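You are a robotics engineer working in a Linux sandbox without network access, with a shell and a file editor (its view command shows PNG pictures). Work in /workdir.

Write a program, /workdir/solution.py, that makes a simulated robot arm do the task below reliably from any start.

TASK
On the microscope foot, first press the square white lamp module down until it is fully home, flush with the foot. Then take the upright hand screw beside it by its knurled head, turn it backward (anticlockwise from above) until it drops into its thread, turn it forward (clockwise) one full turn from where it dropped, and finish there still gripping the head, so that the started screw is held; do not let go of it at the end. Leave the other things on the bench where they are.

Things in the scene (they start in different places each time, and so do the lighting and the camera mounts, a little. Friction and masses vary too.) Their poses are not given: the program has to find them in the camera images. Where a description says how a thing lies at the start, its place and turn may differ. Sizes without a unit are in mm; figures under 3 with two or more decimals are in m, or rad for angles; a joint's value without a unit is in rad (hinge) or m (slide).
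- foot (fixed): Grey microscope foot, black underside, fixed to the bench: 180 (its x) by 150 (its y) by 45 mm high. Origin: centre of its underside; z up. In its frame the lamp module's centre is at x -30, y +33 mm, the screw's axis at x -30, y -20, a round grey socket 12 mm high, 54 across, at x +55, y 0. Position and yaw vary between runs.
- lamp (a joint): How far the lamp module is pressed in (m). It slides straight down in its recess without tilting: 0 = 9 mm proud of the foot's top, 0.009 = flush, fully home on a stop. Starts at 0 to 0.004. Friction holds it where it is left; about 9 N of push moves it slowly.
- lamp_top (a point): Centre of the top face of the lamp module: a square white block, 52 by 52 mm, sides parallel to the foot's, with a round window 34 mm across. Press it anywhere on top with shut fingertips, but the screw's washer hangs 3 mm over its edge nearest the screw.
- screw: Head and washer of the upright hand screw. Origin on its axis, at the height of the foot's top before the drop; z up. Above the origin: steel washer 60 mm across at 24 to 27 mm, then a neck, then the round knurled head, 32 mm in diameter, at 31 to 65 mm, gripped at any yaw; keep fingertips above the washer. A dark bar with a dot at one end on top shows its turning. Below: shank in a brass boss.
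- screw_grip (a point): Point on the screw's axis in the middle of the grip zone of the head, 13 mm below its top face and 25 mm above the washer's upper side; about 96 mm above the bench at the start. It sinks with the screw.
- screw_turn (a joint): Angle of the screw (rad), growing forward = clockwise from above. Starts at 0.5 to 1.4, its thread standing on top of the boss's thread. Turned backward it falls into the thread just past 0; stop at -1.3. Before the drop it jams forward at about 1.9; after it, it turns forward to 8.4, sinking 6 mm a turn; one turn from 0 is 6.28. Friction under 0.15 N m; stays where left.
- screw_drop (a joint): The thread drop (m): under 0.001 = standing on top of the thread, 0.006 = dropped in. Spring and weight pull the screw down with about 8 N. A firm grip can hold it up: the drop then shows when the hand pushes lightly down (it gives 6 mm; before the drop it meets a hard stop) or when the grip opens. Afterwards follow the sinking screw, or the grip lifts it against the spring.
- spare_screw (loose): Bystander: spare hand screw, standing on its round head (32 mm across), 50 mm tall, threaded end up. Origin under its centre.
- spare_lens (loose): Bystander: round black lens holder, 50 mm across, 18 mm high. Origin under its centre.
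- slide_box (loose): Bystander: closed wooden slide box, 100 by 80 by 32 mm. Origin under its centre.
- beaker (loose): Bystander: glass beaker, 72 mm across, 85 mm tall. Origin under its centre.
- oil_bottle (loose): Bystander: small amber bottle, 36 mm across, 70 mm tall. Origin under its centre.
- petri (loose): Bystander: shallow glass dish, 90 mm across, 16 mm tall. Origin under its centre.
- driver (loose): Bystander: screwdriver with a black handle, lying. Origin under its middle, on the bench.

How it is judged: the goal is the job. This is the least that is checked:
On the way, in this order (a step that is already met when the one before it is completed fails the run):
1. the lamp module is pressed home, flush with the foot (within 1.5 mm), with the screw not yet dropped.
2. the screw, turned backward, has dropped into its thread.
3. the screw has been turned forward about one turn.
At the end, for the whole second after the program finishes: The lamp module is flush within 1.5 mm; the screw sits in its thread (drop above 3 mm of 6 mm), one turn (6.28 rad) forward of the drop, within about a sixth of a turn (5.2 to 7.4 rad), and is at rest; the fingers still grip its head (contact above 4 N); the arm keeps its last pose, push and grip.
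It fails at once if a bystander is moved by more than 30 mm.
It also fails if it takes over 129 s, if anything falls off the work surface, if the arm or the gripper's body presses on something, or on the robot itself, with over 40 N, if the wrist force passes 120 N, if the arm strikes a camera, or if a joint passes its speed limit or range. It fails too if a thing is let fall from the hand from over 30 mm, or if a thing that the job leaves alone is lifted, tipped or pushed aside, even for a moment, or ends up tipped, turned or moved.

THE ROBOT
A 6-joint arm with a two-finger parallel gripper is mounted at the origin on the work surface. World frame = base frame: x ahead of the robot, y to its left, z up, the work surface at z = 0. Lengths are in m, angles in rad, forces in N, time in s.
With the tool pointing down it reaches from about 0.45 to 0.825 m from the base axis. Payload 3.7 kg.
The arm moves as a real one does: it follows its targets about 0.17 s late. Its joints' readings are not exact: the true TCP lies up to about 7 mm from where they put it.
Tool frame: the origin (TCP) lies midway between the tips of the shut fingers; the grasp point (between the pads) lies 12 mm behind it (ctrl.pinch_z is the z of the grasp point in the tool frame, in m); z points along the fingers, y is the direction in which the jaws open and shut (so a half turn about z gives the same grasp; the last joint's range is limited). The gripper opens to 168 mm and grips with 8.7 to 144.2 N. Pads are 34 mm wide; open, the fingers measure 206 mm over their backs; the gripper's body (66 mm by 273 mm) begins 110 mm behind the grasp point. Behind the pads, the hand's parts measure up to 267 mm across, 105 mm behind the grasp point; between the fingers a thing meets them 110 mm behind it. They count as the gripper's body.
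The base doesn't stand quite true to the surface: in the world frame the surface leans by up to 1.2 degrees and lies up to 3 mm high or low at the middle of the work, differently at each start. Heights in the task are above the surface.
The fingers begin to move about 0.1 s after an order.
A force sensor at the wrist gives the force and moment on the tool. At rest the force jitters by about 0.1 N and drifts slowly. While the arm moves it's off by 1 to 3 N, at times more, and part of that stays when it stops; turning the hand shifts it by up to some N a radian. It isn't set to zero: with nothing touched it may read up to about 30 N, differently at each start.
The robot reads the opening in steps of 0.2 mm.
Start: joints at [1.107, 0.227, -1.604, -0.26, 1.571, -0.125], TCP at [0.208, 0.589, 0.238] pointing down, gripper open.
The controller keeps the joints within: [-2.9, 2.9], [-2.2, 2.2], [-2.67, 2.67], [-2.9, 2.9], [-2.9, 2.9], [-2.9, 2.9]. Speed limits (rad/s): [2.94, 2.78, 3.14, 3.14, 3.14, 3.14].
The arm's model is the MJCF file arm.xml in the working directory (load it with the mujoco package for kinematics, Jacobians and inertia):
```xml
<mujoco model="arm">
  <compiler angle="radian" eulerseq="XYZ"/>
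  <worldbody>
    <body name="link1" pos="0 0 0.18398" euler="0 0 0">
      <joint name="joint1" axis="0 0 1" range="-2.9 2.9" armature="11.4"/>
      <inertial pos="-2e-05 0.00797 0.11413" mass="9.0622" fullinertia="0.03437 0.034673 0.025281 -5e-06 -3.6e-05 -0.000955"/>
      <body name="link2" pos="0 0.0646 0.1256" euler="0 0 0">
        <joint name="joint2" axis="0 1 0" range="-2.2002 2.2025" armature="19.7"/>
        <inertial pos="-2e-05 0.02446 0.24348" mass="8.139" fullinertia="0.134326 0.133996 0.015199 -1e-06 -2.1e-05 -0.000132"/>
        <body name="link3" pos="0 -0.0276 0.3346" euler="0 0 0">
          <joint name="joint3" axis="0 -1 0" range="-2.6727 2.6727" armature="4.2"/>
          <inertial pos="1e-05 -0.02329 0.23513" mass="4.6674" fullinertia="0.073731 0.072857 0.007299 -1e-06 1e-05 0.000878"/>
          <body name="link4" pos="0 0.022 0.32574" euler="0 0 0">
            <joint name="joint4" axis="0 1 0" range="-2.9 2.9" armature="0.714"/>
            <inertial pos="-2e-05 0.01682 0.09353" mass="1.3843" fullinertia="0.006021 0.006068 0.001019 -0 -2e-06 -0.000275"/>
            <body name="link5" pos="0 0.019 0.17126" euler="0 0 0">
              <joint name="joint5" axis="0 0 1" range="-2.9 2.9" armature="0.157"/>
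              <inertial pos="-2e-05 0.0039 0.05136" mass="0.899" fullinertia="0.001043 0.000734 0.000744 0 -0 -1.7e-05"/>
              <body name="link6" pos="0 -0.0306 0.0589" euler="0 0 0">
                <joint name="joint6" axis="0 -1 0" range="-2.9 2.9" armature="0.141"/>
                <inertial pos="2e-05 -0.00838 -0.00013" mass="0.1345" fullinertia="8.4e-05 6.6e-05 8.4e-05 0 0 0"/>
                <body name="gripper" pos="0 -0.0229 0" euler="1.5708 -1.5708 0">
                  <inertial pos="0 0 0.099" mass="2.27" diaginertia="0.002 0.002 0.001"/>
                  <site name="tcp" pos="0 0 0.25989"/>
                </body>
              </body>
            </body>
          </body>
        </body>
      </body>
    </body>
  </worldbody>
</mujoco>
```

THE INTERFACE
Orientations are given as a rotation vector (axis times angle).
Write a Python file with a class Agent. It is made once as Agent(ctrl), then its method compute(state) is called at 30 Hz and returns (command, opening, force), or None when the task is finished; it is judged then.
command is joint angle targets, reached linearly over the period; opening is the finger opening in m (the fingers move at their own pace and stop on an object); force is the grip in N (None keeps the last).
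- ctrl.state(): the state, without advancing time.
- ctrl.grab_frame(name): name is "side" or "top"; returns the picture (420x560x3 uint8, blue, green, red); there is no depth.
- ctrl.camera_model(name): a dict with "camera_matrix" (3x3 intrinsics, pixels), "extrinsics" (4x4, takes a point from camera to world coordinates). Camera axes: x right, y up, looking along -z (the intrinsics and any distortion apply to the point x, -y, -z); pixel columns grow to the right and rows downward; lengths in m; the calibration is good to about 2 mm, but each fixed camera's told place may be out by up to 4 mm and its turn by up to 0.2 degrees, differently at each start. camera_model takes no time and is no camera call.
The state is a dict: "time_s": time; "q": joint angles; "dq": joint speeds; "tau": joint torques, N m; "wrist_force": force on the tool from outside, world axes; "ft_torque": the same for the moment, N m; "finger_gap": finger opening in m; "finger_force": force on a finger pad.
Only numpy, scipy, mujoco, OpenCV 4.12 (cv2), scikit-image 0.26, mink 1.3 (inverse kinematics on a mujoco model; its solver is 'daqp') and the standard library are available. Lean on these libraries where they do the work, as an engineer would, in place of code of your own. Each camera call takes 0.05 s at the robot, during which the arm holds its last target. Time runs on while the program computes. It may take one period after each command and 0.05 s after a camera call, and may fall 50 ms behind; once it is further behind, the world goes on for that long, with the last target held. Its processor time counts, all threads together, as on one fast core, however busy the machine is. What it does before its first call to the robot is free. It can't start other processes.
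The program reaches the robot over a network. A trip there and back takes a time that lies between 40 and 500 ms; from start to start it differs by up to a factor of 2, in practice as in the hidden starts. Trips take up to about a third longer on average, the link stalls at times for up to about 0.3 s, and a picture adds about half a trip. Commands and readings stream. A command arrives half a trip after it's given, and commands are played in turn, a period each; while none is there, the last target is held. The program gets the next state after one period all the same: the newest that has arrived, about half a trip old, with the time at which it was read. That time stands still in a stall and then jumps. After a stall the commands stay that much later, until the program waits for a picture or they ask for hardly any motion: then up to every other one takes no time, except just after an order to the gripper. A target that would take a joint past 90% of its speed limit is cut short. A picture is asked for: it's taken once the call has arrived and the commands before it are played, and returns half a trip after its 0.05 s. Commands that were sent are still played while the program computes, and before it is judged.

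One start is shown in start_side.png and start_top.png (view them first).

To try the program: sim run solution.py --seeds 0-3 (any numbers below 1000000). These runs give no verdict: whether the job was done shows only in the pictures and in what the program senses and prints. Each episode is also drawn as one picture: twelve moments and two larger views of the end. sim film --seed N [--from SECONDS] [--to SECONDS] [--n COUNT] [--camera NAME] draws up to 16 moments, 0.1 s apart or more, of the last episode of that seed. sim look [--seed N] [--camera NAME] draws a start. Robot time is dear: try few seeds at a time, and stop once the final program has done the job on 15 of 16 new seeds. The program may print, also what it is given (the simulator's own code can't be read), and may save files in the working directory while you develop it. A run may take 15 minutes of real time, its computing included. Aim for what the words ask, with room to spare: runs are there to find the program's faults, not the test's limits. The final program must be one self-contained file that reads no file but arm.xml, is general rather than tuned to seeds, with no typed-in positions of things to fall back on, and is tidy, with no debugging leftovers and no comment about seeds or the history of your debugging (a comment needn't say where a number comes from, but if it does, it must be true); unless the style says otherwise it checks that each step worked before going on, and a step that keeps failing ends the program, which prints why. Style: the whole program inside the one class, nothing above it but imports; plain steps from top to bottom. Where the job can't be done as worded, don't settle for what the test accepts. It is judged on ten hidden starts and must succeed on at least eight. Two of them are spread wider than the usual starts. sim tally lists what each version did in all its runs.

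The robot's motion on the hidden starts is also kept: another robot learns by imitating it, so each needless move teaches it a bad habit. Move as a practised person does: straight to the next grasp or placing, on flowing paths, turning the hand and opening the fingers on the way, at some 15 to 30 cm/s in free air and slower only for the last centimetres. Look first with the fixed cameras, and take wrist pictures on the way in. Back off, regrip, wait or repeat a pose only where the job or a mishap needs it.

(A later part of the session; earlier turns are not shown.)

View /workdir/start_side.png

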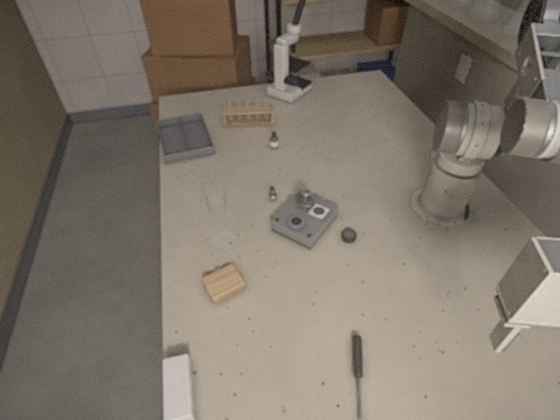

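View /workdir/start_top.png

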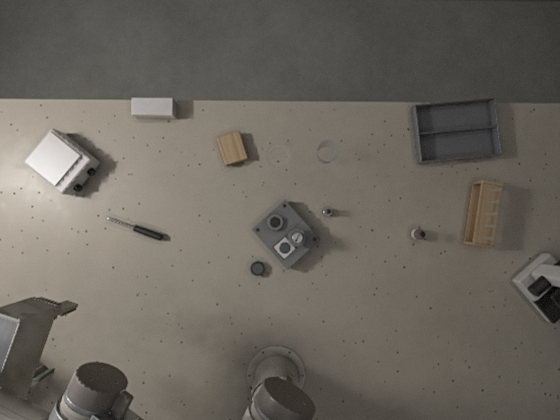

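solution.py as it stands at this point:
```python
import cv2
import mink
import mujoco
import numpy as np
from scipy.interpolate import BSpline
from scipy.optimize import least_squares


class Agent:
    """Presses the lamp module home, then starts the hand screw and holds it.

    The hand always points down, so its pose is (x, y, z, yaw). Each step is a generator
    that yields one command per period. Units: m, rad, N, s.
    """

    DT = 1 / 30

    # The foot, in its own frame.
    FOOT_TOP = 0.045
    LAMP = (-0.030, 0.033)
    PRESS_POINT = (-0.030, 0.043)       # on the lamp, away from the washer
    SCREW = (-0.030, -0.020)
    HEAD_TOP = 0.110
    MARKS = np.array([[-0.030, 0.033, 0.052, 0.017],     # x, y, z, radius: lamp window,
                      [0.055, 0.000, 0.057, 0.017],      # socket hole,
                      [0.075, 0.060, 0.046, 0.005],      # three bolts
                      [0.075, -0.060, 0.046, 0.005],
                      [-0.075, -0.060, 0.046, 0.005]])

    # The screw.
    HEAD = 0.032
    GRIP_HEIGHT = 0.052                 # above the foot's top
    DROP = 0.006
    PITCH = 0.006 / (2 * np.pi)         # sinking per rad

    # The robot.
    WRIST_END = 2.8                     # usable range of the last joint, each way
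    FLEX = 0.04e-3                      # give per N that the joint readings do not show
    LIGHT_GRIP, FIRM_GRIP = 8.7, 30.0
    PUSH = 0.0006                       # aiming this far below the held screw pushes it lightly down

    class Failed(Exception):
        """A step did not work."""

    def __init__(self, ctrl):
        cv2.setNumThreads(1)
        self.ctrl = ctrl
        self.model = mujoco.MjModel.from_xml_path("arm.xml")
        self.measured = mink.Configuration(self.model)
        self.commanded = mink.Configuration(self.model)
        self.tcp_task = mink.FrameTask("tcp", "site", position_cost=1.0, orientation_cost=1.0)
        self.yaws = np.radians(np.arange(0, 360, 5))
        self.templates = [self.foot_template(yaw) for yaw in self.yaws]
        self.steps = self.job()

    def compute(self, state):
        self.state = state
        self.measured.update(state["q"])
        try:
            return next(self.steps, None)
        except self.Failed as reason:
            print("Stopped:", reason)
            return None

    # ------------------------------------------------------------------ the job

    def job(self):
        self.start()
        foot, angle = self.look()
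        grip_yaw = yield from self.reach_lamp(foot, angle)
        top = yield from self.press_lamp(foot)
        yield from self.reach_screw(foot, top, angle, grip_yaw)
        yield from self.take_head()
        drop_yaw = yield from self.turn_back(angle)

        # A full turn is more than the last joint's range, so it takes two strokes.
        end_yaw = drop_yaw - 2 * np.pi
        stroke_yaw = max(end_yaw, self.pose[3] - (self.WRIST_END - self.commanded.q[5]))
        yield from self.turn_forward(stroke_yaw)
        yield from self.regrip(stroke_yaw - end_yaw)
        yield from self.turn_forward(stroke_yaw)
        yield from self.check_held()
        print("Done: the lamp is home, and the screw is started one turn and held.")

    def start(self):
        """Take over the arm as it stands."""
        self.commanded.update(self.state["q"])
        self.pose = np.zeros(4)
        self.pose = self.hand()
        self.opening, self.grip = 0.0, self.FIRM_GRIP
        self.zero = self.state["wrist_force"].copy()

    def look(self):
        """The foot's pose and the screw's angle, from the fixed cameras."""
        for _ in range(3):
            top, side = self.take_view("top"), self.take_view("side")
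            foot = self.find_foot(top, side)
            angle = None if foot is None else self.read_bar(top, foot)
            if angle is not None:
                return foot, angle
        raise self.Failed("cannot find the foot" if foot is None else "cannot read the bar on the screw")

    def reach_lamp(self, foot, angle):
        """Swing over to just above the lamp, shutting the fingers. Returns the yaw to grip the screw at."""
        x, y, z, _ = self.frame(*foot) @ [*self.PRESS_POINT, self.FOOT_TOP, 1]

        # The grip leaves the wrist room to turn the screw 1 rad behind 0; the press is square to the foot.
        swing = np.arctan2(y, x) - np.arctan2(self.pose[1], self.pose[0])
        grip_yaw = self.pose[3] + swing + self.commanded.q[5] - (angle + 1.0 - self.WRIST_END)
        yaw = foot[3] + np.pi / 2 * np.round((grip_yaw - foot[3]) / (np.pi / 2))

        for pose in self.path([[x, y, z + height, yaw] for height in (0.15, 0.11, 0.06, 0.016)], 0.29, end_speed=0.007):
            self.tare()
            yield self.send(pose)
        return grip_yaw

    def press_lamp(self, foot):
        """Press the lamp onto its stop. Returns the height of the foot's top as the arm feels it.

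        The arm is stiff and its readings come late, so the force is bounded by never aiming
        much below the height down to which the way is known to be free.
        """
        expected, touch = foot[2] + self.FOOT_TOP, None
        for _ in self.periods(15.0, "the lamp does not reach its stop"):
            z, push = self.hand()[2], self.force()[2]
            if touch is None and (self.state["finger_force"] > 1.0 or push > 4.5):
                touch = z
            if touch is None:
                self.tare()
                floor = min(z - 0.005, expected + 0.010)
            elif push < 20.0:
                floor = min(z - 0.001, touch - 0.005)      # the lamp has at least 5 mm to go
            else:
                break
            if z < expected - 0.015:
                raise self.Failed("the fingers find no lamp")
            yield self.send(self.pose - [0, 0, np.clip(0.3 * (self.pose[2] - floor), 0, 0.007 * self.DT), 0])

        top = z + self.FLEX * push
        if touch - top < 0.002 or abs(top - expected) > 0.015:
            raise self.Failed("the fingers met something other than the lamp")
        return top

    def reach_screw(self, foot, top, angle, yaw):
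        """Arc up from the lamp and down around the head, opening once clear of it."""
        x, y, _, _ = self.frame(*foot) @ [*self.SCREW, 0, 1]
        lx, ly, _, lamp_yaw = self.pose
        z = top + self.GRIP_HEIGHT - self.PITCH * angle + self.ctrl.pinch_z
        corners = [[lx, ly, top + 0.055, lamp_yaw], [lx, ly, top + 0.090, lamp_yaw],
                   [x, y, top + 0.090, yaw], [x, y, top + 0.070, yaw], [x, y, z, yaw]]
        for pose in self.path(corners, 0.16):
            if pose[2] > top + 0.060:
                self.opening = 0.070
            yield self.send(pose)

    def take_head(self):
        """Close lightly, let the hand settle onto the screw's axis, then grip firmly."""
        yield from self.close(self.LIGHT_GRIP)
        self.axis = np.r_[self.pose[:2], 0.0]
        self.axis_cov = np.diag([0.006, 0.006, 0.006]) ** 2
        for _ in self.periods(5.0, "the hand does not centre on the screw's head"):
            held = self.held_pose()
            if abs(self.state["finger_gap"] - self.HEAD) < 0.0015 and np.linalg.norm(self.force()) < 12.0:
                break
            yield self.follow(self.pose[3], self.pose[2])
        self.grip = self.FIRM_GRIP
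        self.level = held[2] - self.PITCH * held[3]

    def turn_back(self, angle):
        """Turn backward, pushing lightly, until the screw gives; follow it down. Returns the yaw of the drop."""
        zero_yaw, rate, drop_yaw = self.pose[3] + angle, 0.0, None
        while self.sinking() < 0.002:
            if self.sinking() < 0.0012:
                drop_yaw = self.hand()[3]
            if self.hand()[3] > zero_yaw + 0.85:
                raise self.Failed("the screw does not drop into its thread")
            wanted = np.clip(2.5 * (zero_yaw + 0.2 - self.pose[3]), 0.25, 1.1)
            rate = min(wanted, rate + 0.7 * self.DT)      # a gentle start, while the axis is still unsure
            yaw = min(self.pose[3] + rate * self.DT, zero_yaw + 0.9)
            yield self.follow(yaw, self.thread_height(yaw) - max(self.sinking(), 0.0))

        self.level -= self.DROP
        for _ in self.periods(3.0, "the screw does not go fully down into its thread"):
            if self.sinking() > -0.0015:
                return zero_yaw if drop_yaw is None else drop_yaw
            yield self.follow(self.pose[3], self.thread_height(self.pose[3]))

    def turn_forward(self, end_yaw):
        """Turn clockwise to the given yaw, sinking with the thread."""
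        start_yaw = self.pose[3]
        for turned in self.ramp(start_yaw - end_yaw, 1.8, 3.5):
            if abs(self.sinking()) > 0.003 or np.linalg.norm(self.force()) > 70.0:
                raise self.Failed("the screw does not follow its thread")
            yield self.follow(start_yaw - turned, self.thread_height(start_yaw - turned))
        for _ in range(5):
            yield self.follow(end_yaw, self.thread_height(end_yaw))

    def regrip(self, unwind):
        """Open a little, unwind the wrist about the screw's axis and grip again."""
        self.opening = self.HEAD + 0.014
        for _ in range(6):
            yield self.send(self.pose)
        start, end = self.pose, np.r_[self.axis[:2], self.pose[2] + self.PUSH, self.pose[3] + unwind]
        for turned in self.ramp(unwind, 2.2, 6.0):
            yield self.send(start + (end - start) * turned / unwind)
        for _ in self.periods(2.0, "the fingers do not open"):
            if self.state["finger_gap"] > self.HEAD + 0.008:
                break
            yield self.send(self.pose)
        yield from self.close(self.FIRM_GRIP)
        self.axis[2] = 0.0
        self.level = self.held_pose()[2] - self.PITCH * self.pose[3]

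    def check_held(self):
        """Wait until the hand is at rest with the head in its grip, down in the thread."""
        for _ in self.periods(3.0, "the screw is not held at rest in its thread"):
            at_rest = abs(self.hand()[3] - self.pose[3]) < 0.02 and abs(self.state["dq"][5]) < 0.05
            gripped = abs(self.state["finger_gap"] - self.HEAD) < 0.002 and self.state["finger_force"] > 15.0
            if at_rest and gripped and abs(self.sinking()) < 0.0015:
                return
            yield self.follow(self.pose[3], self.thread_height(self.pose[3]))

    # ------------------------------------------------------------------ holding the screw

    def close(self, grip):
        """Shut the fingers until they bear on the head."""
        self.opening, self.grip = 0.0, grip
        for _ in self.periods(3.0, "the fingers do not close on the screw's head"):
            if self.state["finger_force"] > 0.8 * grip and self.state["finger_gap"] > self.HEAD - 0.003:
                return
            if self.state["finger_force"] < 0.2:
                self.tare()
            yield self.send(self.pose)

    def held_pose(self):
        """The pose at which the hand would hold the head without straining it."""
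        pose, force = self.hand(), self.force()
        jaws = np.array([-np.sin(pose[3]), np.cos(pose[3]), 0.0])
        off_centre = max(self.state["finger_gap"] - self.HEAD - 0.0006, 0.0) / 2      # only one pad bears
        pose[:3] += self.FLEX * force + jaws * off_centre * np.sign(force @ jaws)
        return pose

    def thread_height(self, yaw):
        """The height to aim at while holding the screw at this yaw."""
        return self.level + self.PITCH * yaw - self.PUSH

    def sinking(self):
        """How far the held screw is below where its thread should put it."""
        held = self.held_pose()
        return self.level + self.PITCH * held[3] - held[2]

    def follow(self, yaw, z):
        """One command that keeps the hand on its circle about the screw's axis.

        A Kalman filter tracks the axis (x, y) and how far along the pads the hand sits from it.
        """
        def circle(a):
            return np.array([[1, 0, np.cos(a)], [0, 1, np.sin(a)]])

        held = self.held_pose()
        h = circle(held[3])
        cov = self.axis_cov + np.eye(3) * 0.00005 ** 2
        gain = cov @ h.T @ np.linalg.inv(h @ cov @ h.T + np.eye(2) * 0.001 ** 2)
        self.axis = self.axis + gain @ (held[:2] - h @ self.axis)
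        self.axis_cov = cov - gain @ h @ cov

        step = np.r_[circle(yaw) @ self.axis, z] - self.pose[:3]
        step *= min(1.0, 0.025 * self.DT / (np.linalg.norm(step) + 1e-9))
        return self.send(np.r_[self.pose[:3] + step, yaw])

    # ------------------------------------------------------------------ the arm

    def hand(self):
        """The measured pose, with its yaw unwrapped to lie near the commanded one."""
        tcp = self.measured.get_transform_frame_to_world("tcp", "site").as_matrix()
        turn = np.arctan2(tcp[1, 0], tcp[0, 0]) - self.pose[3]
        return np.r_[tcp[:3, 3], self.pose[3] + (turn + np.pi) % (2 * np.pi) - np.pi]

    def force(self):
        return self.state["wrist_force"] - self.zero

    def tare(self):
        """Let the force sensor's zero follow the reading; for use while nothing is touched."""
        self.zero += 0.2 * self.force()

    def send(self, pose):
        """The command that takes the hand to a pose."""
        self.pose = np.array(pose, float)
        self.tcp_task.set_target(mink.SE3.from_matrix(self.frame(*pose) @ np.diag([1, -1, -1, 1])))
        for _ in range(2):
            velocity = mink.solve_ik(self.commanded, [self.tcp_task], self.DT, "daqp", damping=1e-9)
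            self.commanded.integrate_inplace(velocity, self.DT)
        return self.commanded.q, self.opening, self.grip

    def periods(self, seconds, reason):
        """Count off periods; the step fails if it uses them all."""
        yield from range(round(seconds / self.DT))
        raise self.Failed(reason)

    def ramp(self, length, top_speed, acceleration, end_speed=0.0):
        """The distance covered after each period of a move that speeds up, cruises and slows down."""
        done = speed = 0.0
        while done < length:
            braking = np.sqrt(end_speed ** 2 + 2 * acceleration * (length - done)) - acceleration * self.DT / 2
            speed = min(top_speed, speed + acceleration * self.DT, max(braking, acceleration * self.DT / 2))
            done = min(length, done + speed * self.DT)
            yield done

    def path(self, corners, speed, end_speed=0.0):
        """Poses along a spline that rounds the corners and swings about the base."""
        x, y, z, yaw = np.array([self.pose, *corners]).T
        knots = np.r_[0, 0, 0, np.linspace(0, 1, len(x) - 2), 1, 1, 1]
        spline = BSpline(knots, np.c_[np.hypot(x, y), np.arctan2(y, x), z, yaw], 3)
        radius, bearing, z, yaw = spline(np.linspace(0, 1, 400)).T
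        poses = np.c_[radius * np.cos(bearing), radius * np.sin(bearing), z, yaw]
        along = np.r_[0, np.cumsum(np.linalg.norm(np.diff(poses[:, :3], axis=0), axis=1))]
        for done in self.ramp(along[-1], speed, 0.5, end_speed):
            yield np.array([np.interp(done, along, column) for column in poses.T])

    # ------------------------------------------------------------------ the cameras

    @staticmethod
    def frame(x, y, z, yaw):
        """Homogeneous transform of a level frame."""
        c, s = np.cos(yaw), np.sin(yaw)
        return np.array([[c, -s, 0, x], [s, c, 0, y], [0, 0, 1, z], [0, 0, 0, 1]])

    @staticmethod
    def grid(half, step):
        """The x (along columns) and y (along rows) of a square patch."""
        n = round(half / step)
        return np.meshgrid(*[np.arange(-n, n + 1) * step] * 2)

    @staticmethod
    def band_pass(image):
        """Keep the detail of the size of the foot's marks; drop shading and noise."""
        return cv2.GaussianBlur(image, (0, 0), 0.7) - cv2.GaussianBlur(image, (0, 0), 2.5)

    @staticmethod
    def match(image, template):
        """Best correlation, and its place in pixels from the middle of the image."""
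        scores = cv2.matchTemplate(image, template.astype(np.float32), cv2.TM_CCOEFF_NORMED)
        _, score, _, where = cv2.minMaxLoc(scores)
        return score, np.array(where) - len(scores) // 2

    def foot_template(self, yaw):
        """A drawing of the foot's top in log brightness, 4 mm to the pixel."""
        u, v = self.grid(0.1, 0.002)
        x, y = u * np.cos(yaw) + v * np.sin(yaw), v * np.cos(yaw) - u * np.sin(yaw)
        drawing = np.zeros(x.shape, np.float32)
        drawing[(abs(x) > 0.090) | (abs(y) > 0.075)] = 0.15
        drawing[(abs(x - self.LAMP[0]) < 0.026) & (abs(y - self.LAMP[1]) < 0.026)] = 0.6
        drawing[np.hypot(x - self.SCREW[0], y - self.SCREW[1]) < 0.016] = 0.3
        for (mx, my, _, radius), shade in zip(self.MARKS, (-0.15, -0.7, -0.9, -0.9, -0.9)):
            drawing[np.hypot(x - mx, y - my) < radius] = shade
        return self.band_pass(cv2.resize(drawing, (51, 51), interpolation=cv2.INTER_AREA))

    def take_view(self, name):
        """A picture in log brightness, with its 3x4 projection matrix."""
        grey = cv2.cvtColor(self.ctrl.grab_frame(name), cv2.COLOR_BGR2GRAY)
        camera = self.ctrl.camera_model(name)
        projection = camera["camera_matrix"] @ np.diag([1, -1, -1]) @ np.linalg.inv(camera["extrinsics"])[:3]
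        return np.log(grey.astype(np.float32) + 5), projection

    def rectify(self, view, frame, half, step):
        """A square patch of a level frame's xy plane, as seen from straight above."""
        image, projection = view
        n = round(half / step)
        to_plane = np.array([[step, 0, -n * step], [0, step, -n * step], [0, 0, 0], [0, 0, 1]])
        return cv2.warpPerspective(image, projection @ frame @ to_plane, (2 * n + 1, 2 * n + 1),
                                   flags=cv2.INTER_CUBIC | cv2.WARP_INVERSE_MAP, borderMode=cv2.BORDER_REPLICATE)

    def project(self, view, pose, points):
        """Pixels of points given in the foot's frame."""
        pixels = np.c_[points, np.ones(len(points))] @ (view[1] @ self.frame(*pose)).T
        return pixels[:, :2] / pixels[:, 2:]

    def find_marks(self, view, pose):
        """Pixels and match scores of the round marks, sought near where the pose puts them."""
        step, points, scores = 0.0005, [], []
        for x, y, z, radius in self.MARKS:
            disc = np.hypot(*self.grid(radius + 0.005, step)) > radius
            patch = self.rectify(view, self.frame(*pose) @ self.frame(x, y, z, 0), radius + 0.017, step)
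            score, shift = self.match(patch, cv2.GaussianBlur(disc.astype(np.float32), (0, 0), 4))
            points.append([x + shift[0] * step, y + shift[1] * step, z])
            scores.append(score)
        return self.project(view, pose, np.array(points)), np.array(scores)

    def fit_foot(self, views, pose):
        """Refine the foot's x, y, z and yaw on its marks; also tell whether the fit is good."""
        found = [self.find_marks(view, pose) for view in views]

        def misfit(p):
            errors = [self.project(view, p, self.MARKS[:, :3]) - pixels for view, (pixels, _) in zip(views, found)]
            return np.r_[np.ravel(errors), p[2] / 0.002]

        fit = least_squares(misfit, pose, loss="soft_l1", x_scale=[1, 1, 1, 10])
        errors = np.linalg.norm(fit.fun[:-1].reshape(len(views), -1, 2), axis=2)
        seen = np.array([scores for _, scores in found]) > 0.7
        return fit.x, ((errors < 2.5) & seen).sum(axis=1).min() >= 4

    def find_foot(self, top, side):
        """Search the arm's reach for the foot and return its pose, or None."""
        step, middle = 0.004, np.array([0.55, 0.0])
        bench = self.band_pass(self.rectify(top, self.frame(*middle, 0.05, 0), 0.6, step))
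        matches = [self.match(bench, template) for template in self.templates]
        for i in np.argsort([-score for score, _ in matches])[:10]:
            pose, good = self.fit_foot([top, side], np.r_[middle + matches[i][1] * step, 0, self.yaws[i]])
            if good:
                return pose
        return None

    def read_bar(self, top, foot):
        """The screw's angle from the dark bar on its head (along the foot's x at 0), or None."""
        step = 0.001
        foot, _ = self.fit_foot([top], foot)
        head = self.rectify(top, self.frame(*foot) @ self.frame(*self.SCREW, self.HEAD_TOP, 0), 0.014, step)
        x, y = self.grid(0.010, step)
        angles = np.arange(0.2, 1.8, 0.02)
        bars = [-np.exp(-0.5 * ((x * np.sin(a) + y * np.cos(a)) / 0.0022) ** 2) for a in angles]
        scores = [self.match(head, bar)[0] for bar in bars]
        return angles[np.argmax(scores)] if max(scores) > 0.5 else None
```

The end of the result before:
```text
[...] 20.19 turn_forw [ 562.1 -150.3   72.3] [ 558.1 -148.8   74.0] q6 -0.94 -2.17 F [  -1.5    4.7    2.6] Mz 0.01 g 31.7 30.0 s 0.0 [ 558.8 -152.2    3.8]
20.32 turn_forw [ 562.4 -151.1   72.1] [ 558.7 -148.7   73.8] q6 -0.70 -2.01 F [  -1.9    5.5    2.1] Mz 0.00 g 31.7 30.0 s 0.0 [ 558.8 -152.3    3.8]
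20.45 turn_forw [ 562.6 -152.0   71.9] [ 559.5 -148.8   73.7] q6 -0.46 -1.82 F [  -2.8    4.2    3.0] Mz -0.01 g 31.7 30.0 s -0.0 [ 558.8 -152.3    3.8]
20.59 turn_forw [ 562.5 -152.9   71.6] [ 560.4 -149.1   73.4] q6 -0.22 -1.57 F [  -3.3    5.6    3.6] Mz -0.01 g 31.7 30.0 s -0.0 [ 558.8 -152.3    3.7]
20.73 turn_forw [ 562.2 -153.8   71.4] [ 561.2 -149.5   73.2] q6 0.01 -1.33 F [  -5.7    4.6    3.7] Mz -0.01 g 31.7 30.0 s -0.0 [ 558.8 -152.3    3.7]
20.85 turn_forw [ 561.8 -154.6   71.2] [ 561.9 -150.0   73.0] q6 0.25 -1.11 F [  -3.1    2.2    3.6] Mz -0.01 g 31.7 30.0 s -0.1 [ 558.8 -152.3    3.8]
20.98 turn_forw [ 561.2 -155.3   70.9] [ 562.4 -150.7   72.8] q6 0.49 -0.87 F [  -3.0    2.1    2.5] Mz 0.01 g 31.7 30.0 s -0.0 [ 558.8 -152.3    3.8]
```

```bash
cd /workdir; python - <<'E'
s=open('solution.py').read()
a=s.index("    def take_head(self)");b=s.index("    def turn_forward(")
s=s[:a]+'''    def take_head(self):
        """Close lightly, let the hand settle onto the screw's axis, then grip firmly."""
        yield from self.close(self.LIGHT_GRIP)
        self.axis = np.r_[self.pose[:2], 0.0]
        self.axis_cov = np.eye(3) * 0.006 ** 2
        z = self.hand()[2]
        for _ in self.periods(5.0, "the hand does not centre on the screw's head"):
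            if abs(self.state["finger_gap"] - self.HEAD) < 0.0015:
                break
            yield self.follow(self.pose[3], z)
        self.grip = self.FIRM_GRIP
        self.level = self.held_pose()[2] - self.PITCH * self.pose[3]

    def turn_back(self, angle):
        """Turn backward, pushing lightly, until the screw gives; follow it down. Returns the yaw of the drop."""
        zero_yaw = self.pose[3] + angle
        drop_yaw, rate = zero_yaw, 0.0
        for _ in self.periods(10.0, "the screw does not drop into its thread"):
            sunk = max(self.sinking(), 0.0)
            if sunk > self.DROP - 0.002:
                break
            if sunk < 0.001:
                drop_yaw, lower = self.hand()[3], sunk
            else:
                lower = min(sunk + 0.003, self.DROP)
            # Start gently, while the axis is still unsure, and slow down where the bar puts the drop.
            rate = min(rate + 0.7 * self.DT, np.clip(2.5 * (zero_yaw + 0.15 - self.pose[3]), 0.2, 1.1))
            yaw = min(self.pose[3] + rate * self.DT, zero_yaw + 0.9)
            yield self.follow(yaw, self.thread_height(yaw) - lower)
        self.level -= self.DROP
        return np.clip(drop_yaw, zero_yaw - 0.3, zero_yaw + 0.3)

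'''+s[b:]
s=s.replace("z - 0.001,","z - 0.0012,").replace("(0.15, 0.11, 0.06, 0.016)","(0.19, 0.13, 0.016)").replace("PUSH = 0.0006","PUSH = 0.0007")
s=s.replace("np.clip(0.3 * (self.pose[2] - floor)","np.clip(0.5 * (self.pose[2] - floor)")
open('solution.py','w').write(s)
E
rm logs/*; cat solution.py dev/wrap.txt > dev/t.py; sim run dev/t.py --seeds 2-5 | grep -v drawn
```

```text
seed 2: ran (32.3 s, 0.38 s of it while the program computed)
  peaks (forces smoothed over 0.04 s; joint_speed as a share of its limit): {'wrist_N': 50.26, 'joint_speed': 0.69}
  printed:
    top err 0.4
    bar 1.10 drop at -0.09 reversed at -0.44
    Done: the lamp is home, and the screw is started one turn and held.
    t 25.2 axis err [-10.6  -2.8] peakF {'reach_lam': 2, 'press_lam': 25, 'reach_scr': 50, 'take_head': 13, 'turn_back': 51, 'turn_forw': 29, 'regrip': 28, 'check_hel': 21}
    end F [-9.8  1.1 12.5] gap 0.031652 pad 30.0 sink -0.18
    FINAL angle 6.29 score 0.92
    log 0.578_-0.119 yaw 5.71
seed 3: ran (32.66 s, 0.38 s of it while the program computed)
  peaks (forces smoothed over 0.04 s; joint_speed as a share of its limit): {'wrist_N': 42.19, 'joint_speed': 0.7}
  printed:
    top err -5.3
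    bar 0.64 drop at 0.20 reversed at -0.30
    Done: the lamp is home, and the screw is started one turn and held.
    t 25.4 axis err [-5.2  0.5] peakF {'reach_lam': 2, 'press_lam': 24, 'reach_scr': 43, 'take_head': 30, 'turn_back': 28, 'turn_forw': 22, 'regrip': 22, 'check_hel': 20}
    end F [-9.1  1.9 11.4] gap 0.031652 pad 30.0 sink -0.18
    FINAL angle 6.39 score 0.92
    log 0.586_-0.124 yaw 0.31
seed 4: ran (28.94 s, 0.38 s of it while the program computed)
  peaks (forces smoothed over 0.04 s; joint_speed as a share of its limit): {'wrist_N': 47.04, 'joint_speed': 0.7}
  printed:
    top err 0.9
    bar 0.96 drop at 0.30 reversed at -0.22
    Done: the lamp is home, and the screw is started one turn and held.
    t 22.0 axis err [-2.5 -0.9] peakF {'reach_lam': 5, 'press_lam': 25, 'reach_scr': 47, 'take_head': 2, 'turn_back': 23, 'turn_forw': 20, 'regrip': 6, 'check_hel': 8}
    end F [-2.1  1.6  9.3] gap 0.031652 pad 29.9 sink -0.08
    FINAL angle 6.63 score 0.88
    log 0.556_-0.077 yaw 5.38
seed 5: ran (31.48 s, 0.38 s of it while the program computed)
  peaks (forces smoothed over 0.04 s; joint_speed as a share of its limit): {'wrist_N': 46.17, 'joint_speed': 0.69}
  printed:
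    top err -0.7
    bar 1.38 drop at -0.05 reversed at -0.38
    Done: the lamp is home, and the screw is started one turn and held.
    t 24.4 axis err [-3.3 -2.9] peakF {'reach_lam': 2, 'press_lam': 25, 'reach_scr': 46, 'take_head': 2, 'turn_back': 35, 'turn_forw': 33, 'regrip': 25, 'check_hel': 10}
    end F [-4.6  0.1  9.5] gap 0.031652 pad 30.0 sink -0.15
    FINAL angle 6.27 score 0.94
    log 0.539_0.194 yaw 6.15
4 run
```

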